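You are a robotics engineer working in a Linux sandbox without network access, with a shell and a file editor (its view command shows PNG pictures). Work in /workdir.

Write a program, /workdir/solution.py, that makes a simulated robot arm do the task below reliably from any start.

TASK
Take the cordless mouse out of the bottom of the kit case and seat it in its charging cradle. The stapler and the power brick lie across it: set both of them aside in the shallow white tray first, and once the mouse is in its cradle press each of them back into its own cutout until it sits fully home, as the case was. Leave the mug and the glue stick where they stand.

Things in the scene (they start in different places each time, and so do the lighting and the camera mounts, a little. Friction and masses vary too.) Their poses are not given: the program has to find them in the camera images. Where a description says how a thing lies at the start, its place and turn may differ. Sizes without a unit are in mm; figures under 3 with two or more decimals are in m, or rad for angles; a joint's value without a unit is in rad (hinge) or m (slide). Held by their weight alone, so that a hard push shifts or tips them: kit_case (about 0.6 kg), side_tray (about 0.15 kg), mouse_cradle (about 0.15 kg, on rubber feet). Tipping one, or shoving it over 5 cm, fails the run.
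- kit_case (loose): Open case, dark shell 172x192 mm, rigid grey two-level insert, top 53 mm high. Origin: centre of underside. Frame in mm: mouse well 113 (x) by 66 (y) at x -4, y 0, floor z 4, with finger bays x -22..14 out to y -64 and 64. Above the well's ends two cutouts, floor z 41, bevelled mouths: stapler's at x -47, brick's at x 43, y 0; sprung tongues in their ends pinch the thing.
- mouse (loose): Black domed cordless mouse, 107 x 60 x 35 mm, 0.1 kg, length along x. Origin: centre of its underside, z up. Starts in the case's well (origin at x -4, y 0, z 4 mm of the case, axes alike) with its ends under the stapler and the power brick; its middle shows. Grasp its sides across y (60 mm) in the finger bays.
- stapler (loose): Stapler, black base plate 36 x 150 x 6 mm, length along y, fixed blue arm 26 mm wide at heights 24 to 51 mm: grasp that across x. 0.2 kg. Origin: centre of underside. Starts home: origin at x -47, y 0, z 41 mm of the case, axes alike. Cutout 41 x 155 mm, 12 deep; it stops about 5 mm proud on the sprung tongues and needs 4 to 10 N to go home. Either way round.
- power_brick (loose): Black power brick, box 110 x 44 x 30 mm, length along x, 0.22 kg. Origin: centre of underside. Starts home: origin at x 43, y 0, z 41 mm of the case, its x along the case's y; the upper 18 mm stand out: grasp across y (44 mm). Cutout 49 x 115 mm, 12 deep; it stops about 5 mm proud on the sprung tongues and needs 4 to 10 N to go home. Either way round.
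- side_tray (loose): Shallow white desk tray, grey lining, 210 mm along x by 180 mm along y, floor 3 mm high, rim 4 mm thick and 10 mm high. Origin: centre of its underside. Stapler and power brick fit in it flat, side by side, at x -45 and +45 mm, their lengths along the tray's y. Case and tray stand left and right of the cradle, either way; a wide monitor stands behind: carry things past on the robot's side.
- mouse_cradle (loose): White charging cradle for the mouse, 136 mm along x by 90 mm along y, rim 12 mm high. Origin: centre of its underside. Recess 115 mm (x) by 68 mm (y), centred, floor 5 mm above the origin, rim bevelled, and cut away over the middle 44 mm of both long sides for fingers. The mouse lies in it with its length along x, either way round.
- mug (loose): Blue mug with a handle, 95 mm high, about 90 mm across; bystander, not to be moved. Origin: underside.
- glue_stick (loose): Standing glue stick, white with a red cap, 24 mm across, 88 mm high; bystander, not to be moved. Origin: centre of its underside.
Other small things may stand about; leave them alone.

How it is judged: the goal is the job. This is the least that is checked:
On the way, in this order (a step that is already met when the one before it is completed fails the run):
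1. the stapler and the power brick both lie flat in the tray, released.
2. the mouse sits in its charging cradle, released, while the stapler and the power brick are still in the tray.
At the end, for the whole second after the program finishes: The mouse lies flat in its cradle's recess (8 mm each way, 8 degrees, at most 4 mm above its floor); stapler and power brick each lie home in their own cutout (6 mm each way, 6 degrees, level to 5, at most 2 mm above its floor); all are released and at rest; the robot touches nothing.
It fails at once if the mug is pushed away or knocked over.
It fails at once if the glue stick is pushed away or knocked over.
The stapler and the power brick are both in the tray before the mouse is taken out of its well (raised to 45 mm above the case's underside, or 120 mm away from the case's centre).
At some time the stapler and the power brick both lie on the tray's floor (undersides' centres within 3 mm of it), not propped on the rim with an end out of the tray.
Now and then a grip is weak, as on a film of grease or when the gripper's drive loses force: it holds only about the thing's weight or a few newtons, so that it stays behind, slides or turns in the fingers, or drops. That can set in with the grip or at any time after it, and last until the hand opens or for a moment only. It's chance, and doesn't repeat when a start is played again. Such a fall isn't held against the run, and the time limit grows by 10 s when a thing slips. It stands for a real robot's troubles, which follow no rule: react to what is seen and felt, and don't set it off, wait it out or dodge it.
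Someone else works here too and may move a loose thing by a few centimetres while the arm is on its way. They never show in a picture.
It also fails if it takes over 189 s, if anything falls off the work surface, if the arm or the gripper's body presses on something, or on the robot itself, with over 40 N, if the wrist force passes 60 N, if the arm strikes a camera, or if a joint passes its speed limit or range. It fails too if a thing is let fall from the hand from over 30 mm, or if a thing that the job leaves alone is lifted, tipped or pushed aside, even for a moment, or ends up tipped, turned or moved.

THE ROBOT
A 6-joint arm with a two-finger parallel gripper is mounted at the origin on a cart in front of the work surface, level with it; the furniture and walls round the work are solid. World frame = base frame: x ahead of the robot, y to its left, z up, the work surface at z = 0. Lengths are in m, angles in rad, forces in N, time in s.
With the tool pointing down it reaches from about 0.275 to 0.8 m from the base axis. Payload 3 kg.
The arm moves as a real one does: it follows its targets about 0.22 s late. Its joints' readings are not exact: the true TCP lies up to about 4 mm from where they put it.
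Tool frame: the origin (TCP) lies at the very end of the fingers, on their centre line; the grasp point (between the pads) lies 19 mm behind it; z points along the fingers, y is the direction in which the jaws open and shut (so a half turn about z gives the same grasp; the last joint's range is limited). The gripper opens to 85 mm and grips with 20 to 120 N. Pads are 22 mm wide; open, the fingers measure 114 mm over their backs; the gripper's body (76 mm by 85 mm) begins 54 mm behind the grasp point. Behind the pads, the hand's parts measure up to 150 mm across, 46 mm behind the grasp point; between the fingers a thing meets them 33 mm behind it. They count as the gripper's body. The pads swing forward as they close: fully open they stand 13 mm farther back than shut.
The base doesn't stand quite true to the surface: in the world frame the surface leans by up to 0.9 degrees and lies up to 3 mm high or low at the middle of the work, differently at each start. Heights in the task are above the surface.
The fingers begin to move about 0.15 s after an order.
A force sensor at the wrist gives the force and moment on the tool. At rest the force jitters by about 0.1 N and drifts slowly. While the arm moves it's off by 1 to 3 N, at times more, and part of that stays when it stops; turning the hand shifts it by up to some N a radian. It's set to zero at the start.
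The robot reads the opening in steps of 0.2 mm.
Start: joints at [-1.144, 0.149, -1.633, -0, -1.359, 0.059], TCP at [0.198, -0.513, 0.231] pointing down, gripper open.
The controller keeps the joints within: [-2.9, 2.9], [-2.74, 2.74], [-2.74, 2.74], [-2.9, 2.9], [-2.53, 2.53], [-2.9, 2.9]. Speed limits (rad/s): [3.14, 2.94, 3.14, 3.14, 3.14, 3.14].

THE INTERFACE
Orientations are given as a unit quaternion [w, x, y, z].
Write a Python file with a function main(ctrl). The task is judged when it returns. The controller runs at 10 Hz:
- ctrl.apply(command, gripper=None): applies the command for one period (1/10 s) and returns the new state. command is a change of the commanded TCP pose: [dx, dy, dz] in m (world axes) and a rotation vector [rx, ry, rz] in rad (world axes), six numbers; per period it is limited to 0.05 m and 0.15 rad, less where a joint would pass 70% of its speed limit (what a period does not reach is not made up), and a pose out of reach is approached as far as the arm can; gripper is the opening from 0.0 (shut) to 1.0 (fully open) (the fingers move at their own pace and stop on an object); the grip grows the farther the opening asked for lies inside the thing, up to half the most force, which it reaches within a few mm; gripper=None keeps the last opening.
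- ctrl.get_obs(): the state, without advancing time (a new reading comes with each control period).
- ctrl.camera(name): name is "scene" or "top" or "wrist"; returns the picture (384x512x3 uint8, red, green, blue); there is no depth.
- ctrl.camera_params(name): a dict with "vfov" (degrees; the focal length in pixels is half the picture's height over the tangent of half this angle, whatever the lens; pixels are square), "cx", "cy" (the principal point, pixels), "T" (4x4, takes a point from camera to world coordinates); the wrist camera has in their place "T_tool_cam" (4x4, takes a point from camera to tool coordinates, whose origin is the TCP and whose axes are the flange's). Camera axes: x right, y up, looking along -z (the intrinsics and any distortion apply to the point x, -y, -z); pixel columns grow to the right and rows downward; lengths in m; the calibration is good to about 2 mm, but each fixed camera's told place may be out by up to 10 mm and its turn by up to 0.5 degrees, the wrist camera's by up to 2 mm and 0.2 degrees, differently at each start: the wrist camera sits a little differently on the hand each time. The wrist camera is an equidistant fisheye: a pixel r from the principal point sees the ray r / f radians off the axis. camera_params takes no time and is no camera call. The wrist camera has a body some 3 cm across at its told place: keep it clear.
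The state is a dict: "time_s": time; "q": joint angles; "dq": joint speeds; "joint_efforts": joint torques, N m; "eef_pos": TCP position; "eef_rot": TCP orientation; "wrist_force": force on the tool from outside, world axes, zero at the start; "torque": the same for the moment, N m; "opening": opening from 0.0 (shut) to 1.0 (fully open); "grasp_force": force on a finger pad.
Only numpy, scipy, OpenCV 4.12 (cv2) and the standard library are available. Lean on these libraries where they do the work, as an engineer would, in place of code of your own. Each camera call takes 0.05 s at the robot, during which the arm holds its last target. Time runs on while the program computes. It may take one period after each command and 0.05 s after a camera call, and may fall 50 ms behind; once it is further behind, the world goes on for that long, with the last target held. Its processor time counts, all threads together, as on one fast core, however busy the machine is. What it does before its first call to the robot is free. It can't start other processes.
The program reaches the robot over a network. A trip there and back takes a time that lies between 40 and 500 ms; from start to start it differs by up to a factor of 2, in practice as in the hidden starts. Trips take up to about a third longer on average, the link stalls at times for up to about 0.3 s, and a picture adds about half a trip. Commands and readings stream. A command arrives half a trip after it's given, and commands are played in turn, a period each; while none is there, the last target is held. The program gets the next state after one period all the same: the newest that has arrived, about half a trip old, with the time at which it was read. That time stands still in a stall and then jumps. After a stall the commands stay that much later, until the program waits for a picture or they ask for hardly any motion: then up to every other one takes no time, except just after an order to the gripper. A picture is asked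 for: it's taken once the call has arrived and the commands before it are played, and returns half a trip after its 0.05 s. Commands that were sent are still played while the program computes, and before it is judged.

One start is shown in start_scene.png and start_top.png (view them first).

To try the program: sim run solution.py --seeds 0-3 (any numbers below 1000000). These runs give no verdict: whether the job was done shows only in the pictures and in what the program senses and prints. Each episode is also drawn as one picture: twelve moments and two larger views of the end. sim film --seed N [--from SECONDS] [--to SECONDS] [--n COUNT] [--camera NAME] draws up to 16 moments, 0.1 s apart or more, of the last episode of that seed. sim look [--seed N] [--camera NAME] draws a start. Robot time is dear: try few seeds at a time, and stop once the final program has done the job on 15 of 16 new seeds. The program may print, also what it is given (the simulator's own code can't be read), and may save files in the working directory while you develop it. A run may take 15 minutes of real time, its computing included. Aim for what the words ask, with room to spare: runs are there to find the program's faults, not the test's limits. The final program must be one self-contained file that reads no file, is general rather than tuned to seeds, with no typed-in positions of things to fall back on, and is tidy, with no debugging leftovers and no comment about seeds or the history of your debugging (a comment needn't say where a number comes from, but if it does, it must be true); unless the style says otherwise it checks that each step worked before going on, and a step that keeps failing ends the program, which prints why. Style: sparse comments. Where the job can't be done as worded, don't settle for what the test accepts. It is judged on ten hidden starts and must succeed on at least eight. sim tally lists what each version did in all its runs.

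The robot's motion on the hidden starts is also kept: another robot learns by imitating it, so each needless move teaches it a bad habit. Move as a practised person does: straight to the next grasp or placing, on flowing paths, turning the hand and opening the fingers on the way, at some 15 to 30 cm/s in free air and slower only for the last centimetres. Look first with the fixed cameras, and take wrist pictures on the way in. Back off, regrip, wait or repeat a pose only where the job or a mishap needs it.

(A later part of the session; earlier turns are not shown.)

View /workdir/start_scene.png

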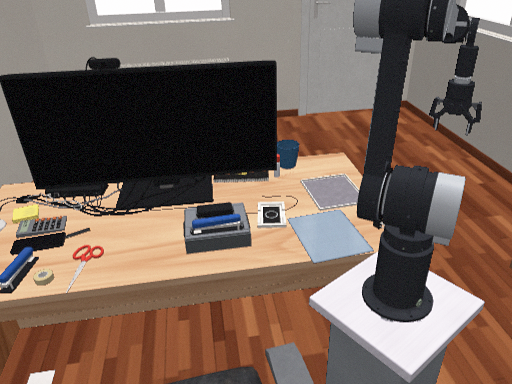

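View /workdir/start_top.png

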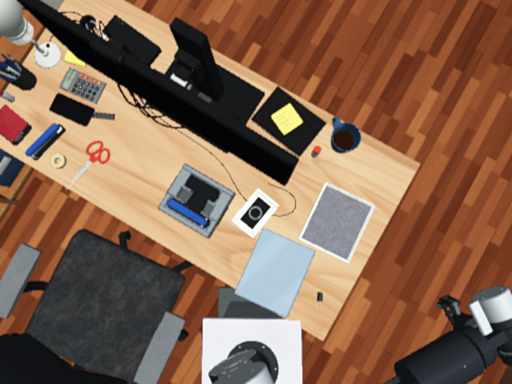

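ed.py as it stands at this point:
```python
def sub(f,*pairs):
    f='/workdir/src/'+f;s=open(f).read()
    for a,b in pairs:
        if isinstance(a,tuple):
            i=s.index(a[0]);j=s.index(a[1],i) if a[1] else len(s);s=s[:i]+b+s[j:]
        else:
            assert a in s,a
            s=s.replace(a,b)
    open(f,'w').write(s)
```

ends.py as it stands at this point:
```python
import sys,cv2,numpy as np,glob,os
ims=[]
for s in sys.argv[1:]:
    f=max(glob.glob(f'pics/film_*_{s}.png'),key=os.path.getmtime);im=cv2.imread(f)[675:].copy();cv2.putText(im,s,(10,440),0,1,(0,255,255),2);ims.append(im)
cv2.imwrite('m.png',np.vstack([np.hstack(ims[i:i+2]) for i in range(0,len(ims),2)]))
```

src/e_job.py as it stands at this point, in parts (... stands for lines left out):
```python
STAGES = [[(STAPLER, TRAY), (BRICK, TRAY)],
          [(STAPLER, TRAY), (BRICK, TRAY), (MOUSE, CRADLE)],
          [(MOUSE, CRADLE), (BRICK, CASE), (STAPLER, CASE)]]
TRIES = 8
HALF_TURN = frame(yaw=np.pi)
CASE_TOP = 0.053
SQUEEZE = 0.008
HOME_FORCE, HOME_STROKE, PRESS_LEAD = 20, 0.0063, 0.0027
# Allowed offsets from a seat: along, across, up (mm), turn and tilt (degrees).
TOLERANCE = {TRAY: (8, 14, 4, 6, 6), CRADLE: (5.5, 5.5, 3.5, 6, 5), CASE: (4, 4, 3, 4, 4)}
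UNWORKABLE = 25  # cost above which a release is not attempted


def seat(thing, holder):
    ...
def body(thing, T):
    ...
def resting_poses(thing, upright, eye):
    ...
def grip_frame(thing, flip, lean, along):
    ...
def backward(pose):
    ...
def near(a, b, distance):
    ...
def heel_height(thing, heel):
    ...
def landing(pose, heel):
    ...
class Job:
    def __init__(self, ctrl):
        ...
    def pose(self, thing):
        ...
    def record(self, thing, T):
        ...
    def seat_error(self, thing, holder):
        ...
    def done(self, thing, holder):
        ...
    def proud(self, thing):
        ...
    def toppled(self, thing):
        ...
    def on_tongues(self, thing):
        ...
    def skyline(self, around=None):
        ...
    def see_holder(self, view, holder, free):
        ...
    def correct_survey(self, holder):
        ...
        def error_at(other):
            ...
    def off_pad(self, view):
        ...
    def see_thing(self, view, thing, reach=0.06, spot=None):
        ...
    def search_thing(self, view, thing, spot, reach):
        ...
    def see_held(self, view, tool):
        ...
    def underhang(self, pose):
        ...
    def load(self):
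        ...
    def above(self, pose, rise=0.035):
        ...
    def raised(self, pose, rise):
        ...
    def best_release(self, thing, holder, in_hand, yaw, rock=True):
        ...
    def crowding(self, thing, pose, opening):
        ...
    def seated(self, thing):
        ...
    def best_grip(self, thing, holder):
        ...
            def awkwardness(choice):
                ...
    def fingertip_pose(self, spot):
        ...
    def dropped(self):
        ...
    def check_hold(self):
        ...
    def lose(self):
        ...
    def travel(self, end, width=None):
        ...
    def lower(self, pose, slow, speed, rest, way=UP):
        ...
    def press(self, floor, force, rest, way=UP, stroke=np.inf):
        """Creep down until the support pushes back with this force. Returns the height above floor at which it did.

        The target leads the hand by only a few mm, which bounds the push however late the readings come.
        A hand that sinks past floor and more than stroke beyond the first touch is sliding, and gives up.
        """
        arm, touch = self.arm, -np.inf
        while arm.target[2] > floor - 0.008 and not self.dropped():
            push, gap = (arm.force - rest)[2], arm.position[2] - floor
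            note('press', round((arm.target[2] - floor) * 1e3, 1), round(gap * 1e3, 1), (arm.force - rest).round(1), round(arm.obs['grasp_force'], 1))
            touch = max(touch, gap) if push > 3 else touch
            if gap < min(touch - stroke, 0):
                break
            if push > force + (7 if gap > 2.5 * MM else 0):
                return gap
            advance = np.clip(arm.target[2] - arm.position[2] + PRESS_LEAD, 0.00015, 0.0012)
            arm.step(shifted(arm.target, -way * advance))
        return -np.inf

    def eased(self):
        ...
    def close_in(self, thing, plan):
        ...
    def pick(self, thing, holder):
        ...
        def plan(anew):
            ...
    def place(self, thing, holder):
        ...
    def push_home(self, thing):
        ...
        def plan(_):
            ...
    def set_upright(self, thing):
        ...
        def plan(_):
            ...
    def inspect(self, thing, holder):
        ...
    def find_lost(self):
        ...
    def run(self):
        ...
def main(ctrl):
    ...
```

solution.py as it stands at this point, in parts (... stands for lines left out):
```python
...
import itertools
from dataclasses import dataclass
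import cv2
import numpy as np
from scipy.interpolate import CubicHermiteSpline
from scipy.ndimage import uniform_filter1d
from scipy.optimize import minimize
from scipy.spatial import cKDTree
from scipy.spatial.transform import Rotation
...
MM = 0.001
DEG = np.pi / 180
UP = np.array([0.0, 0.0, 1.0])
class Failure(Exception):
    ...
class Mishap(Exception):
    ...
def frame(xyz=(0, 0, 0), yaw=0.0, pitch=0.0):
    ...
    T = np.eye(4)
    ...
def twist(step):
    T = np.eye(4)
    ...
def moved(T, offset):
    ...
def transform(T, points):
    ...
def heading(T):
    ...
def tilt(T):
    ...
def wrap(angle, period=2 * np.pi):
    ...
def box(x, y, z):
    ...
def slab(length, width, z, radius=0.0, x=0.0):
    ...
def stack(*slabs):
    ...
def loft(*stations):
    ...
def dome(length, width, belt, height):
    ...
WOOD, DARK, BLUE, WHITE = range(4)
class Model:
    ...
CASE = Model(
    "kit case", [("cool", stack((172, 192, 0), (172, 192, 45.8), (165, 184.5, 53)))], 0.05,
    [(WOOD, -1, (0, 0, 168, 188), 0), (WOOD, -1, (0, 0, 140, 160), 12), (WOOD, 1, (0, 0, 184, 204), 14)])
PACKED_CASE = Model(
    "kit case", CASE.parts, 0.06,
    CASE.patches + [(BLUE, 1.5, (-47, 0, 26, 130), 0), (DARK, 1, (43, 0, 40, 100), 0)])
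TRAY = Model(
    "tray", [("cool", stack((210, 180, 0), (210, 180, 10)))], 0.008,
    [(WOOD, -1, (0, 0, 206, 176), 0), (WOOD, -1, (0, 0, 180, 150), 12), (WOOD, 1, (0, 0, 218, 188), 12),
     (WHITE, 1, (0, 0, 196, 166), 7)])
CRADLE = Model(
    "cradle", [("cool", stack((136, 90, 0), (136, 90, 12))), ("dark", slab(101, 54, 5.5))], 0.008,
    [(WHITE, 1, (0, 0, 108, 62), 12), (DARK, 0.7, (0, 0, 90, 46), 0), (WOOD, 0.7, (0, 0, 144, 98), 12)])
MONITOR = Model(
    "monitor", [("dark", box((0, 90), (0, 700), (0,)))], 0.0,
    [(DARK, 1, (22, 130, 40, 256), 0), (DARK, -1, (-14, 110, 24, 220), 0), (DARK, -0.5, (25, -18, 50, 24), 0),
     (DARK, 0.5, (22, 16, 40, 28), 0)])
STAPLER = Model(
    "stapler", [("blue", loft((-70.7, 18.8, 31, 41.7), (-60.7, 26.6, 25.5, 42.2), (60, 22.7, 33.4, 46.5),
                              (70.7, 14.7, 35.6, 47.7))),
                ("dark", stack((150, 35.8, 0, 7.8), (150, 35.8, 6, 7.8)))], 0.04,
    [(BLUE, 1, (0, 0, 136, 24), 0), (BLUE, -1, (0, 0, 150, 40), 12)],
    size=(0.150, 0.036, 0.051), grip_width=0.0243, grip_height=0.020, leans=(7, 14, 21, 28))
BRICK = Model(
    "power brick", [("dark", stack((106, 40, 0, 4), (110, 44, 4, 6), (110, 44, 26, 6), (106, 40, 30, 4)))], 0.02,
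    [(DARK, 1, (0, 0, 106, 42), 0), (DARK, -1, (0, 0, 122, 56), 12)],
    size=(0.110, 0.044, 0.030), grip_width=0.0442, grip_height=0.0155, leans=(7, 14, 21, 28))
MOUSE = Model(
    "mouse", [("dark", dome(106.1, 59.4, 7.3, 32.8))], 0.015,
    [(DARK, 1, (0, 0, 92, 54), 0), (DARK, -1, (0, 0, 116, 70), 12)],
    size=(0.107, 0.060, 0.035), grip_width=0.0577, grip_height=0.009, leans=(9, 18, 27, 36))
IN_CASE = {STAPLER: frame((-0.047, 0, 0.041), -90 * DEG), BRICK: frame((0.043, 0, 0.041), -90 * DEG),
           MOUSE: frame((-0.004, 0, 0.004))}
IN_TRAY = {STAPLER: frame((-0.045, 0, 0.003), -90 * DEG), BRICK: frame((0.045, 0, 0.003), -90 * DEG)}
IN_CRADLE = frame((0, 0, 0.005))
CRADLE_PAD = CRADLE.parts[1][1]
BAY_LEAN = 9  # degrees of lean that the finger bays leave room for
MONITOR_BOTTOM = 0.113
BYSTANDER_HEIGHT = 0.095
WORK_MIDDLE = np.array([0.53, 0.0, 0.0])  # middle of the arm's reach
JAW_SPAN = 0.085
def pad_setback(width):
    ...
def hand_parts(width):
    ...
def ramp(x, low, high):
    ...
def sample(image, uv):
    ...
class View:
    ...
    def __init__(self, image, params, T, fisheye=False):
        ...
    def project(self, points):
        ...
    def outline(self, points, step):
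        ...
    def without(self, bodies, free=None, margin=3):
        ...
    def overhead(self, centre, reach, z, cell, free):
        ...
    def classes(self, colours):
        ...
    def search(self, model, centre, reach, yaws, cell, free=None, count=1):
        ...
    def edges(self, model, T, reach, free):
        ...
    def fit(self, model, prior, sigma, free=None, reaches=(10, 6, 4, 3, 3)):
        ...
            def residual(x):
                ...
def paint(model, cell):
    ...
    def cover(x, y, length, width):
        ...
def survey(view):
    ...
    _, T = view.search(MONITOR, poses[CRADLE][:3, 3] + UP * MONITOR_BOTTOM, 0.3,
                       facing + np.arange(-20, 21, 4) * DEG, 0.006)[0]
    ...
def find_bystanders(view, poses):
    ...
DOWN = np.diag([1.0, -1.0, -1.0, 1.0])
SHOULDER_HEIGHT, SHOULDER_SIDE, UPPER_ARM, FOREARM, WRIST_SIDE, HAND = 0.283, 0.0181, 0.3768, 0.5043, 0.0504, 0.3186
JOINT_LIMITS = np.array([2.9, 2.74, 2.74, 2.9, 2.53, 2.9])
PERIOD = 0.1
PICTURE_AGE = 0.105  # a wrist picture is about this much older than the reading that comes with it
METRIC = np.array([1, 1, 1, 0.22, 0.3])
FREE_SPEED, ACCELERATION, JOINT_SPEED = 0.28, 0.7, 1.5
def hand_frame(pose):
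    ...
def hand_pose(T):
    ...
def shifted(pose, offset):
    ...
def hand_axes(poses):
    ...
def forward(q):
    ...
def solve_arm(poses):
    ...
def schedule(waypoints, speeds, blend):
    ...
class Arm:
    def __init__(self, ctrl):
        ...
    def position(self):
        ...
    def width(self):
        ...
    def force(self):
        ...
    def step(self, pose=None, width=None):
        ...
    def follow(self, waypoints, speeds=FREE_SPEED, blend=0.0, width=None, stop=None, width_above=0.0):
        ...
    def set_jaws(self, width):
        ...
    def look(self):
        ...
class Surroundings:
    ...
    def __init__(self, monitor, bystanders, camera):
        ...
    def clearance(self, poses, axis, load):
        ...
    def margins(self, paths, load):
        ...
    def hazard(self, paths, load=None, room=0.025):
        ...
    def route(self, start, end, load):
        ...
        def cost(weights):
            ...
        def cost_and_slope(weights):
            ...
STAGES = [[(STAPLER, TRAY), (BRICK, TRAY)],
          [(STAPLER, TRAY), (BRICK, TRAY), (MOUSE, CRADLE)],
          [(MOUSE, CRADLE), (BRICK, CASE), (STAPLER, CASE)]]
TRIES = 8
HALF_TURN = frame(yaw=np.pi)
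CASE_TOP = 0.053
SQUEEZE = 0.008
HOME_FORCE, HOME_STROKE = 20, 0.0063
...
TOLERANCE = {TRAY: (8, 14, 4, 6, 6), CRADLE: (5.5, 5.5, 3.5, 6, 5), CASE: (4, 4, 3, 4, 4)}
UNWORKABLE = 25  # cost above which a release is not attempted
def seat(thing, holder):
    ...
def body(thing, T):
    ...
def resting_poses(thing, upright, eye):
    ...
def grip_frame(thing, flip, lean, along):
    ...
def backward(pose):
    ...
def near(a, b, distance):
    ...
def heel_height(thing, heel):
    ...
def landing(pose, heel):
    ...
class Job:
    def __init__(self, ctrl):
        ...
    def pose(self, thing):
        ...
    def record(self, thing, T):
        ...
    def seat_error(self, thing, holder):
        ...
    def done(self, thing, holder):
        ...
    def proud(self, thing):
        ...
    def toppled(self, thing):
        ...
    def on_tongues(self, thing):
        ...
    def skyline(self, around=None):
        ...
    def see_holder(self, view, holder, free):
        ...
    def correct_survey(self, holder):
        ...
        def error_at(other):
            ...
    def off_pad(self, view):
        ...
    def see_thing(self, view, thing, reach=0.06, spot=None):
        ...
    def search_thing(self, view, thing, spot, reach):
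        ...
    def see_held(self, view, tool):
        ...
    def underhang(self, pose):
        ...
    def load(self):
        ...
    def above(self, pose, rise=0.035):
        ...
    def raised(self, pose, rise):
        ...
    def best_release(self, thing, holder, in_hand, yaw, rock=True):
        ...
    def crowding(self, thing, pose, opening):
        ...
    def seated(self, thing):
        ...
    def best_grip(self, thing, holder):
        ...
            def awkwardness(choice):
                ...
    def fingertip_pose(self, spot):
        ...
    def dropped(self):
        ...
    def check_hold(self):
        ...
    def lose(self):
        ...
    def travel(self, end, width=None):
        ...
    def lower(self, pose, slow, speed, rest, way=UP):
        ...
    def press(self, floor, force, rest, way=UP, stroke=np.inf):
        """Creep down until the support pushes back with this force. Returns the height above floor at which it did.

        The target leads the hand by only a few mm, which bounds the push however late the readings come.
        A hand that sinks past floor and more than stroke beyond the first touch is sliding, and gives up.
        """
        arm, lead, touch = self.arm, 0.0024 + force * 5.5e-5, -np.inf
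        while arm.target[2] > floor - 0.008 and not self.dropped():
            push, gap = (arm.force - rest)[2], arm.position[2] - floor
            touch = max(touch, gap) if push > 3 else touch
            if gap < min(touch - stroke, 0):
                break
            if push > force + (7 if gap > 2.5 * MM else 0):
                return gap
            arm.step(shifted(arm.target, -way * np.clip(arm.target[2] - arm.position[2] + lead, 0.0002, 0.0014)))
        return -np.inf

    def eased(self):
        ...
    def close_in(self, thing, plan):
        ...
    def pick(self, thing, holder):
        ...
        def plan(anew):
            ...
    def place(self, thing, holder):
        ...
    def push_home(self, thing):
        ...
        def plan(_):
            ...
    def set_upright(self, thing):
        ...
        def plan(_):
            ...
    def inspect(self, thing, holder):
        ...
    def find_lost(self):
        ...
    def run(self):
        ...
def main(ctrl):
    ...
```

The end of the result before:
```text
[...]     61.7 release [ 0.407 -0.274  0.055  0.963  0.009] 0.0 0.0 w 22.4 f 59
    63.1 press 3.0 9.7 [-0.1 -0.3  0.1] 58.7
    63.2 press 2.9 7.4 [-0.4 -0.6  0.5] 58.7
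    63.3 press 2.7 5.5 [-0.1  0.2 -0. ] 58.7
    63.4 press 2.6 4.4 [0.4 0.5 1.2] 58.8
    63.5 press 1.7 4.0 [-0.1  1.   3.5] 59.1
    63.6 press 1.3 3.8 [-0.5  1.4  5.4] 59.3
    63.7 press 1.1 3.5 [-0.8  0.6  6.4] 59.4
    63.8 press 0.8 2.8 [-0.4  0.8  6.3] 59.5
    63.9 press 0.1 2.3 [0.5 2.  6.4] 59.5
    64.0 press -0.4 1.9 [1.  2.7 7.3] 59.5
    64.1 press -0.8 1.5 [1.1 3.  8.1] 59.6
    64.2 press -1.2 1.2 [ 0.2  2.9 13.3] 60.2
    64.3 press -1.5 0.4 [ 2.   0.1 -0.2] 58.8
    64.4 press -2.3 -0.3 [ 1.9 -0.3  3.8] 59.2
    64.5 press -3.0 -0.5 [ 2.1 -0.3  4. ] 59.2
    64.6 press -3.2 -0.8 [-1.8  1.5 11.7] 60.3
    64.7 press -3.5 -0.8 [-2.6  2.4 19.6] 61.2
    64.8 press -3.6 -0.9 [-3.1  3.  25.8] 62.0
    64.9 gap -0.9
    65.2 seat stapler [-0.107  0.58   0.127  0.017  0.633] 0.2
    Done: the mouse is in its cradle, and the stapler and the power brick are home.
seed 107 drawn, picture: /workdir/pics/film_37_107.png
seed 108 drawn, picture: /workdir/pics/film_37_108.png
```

```bash
cd /workdir; python3 - <<'E'
from ed import sub
sub('e_job.py',
("PRESS_LEAD, 0.00015, 0.0012)","PRESS_LEAD, 0.0002, 0.0012)"),
("HOME_FORCE, HOME_STROKE, PRESS_LEAD = 20, 0.0063, 0.0027","HOME_FORCE, MOST_FORCE = 23, 27\nHOME_STROKE, PRESS_LEAD = 0.0057, 0.0027"),
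("if push > force + (7 if gap > 2.5 * MM else 0):","if push > (min(force + 7, MOST_FORCE) if gap > 2.5 * MM else force):"),
)
E
cat src/*.py | grep -v "note(" > solution.py; md5sum solution.py; awk 'length>120' solution.py; sim run solution.py --seeds 200-203; python3 ends.py 200 201 202 203
```

View /workdir/m.png

```text
e0e69839eecc2f3b469e2cfeb5a7ff02  solution.py
seed 200: ran (62.52 s, 0.51 s of it while the program computed)
  peaks (forces smoothed over 0.04 s; joint_speed as a share of its limit): {'wrist_N': 25.43, 'joint_speed': 0.34}
  printed:
    stapler in the tray: 0.8 mm off, 0.0 mm high, tilted 0.8 degrees
    power brick in the tray: 0.6 mm off, 0.6 mm high, tilted 0.1 degrees
    mouse in the cradle: 1.1 mm off, 0.4 mm high, tilted 0.1 degrees
    power brick in the kit case: 0.3 mm off, 0.6 mm high, tilted 0.2 degrees
    stapler in the kit case: 0.4 mm off, 0.0 mm high, tilted 0.7 degrees
    Done: the mouse is in its cradle, and the stapler and the power brick are home.
seed 201: ran (60.78 s, 0.35 s of it while the program computed)
  peaks (forces smoothed over 0.04 s; joint_speed as a share of its limit): {'wrist_N': 29.83, 'joint_speed': 0.37}
  printed:
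    stapler in the tray: 0.5 mm off, 0.0 mm high, tilted 0.2 degrees
    power brick in the tray: 0.5 mm off, 0.4 mm high, tilted 0.2 degrees
    mouse in the cradle: 0.7 mm off, 0.0 mm high, tilted 0.3 degrees
    power brick in the kit case: 0.2 mm off, 0.5 mm high, tilted 0.3 degrees
    stapler in the kit case: 0.4 mm off, 0.7 mm high, tilted 0.1 degrees
    Done: the mouse is in its cradle, and the stapler and the power brick are home.
seed 202: ran (62.11 s, 0.45 s of it while the program computed)
  peaks (forces smoothed over 0.04 s; joint_speed as a share of its limit): {'wrist_N': 31.41, 'joint_speed': 0.4}
  printed:
    stapler in the tray: 0.8 mm off, 0.0 mm high, tilted 0.4 degrees
    power brick in the tray: 0.7 mm off, 0.6 mm high, tilted 0.0 degrees
    mouse in the cradle: 0.8 mm off, 0.0 mm high, tilted 0.3 degrees
    power brick in the kit case: 1.2 mm off, 3.3 mm high, tilted 1.8 degrees
    power brick in the kit case: 1.3 mm off, 0.0 mm high, tilted 0.8 degrees
    stapler in the kit case: 0.6 mm off, 0.7 mm high, tilted 0.5 degrees
    Done: the mouse is in its cradle, and the stapler and the power brick are home.
seed 203: ran (60.14 s, 0.47 s of it while the program computed)
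  peaks (forces smoothed over 0.04 s; joint_speed as a share of its limit): {'wrist_N': 29.98, 'joint_speed': 0.34}; upsets: ['side_tray was moved 23 mm at 6.9 s']
  printed:
    stapler in the tray: 0.6 mm off, 0.0 mm high, tilted 0.4 degrees
    power brick in the tray: 0.8 mm off, 0.7 mm high, tilted 0.0 degrees
    mouse in the cradle: 0.7 mm off, 0.0 mm high, tilted 1.1 degrees
    power brick in the kit case: 0.0 mm off, 1.9 mm high, tilted 0.5 degrees
    stapler in the kit case: 0.3 mm off, 1.0 mm high, tilted 0.5 degrees
    Done: the mouse is in its cradle, and the stapler and the power brick are home.
seed 200 drawn, picture: /workdir/pics/film_41_200.png
seed 201 drawn, picture: /workdir/pics/film_41_201.png
seed 202 drawn, picture: /workdir/pics/film_41_202.png
seed 203 drawn, picture: /workdir/pics/film_41_203.png
4 run
```

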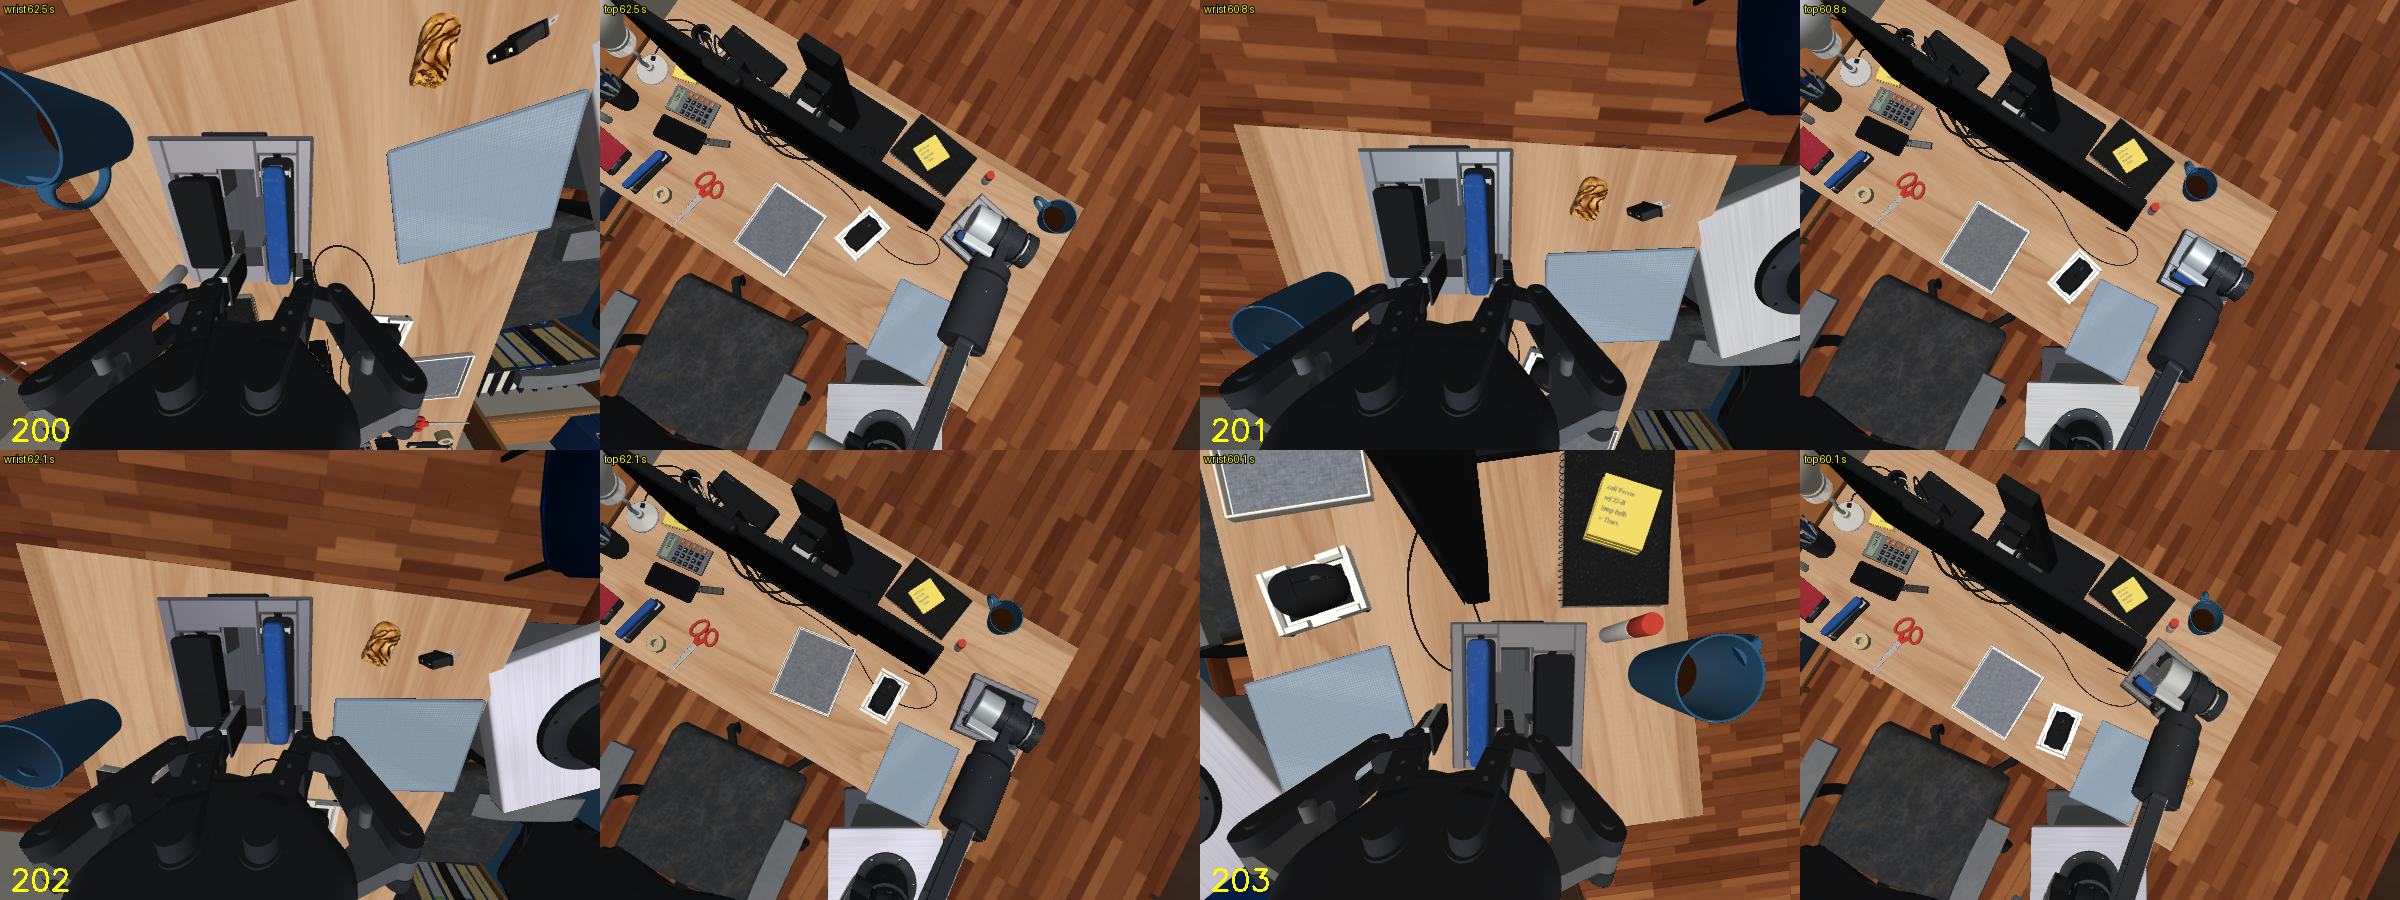

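```bash
cd /workdir; sim run solution.py --seeds 204-207; python3 ends.py 204 205 206 207
```

View /workdir/m.png

```text
seed 204: ran (59.43 s, 0.48 s of it while the program computed)
  peaks (forces smoothed over 0.04 s; joint_speed as a share of its limit): {'wrist_N': 30.0, 'joint_speed': 0.36}
  printed:
    stapler in the tray: 0.5 mm off, 0.2 mm high, tilted 0.3 degrees
    power brick in the tray: 0.8 mm off, 0.5 mm high, tilted 0.2 degrees
    mouse in the cradle: 0.8 mm off, 0.0 mm high, tilted 0.3 degrees
    power brick in the kit case: 0.5 mm off, 0.7 mm high, tilted 0.2 degrees
    stapler in the kit case: 0.9 mm off, 1.2 mm high, tilted 0.3 degrees
    Done: the mouse is in its cradle, and the stapler and the power brick are home.
seed 205: ran (66.97 s, 0.43 s of it while the program computed)
  peaks (forces smoothed over 0.04 s; joint_speed as a share of its limit): {'wrist_N': 32.7, 'joint_speed': 0.39}; upsets: ['side_tray was moved 21 mm at 7.0 s']
  printed:
    stapler in the tray: 0.9 mm off, 0.0 mm high, tilted 0.6 degrees
    power brick in the tray: 0.4 mm off, 0.8 mm high, tilted 0.2 degrees
    mouse: it slipped out of the fingers
    mouse in the cradle: 0.8 mm off, 0.0 mm high, tilted 0.4 degrees
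    power brick in the kit case: 1.2 mm off, 1.3 mm high, tilted 0.3 degrees
    stapler in the kit case: 1.0 mm off, 2.6 mm high, tilted 0.6 degrees
    stapler in the kit case: 0.7 mm off, 2.2 mm high, tilted 0.6 degrees
    Done: the mouse is in its cradle, and the stapler and the power brick are home.
seed 206: ran (57.42 s, 0.64 s of it while the program computed)
  peaks (forces smoothed over 0.04 s; joint_speed as a share of its limit): {'wrist_N': 31.49, 'joint_speed': 0.35}; upsets: ['side_tray was moved 22 mm at 6.8 s']
  printed:
    stapler in the tray: 1.6 mm off, 0.0 mm high, tilted 0.1 degrees
    power brick in the tray: 0.5 mm off, 1.0 mm high, tilted 0.2 degrees
    mouse in the cradle: 0.6 mm off, 0.0 mm high, tilted 0.1 degrees
    power brick in the kit case: 0.2 mm off, 1.7 mm high, tilted 0.3 degrees
    stapler in the kit case: 0.4 mm off, 0.0 mm high, tilted 0.8 degrees
    Done: the mouse is in its cradle, and the stapler and the power brick are home.
seed 207: ran (58.22 s, 0.54 s of it while the program computed)
  peaks (forces smoothed over 0.04 s; joint_speed as a share of its limit): {'wrist_N': 31.75, 'joint_speed': 0.37}; upsets: ['side_tray was moved 16 mm at 6.0 s']
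  printed:
    stapler in the tray: 1.1 mm off, 0.9 mm high, tilted 0.5 degrees
    power brick in the tray: 0.5 mm off, 0.0 mm high, tilted 0.5 degrees
    mouse in the cradle: 0.6 mm off, 0.0 mm high, tilted 0.4 degrees
    power brick in the kit case: 0.7 mm off, 0.0 mm high, tilted 0.3 degrees
    power brick in the kit case: 0.4 mm off, 0.0 mm high, tilted 0.4 degrees
    stapler in the kit case: 0.7 mm off, 0.6 mm high, tilted 1.0 degrees
    Done: the mouse is in its cradle, and the stapler and the power brick are home.
seed 204 drawn, picture: /workdir/pics/film_45_204.png
seed 205 drawn, picture: /workdir/pics/film_45_205.png
seed 206 drawn, picture: /workdir/pics/film_45_206.png
seed 207 drawn, picture: /workdir/pics/film_45_207.png
4 run
```

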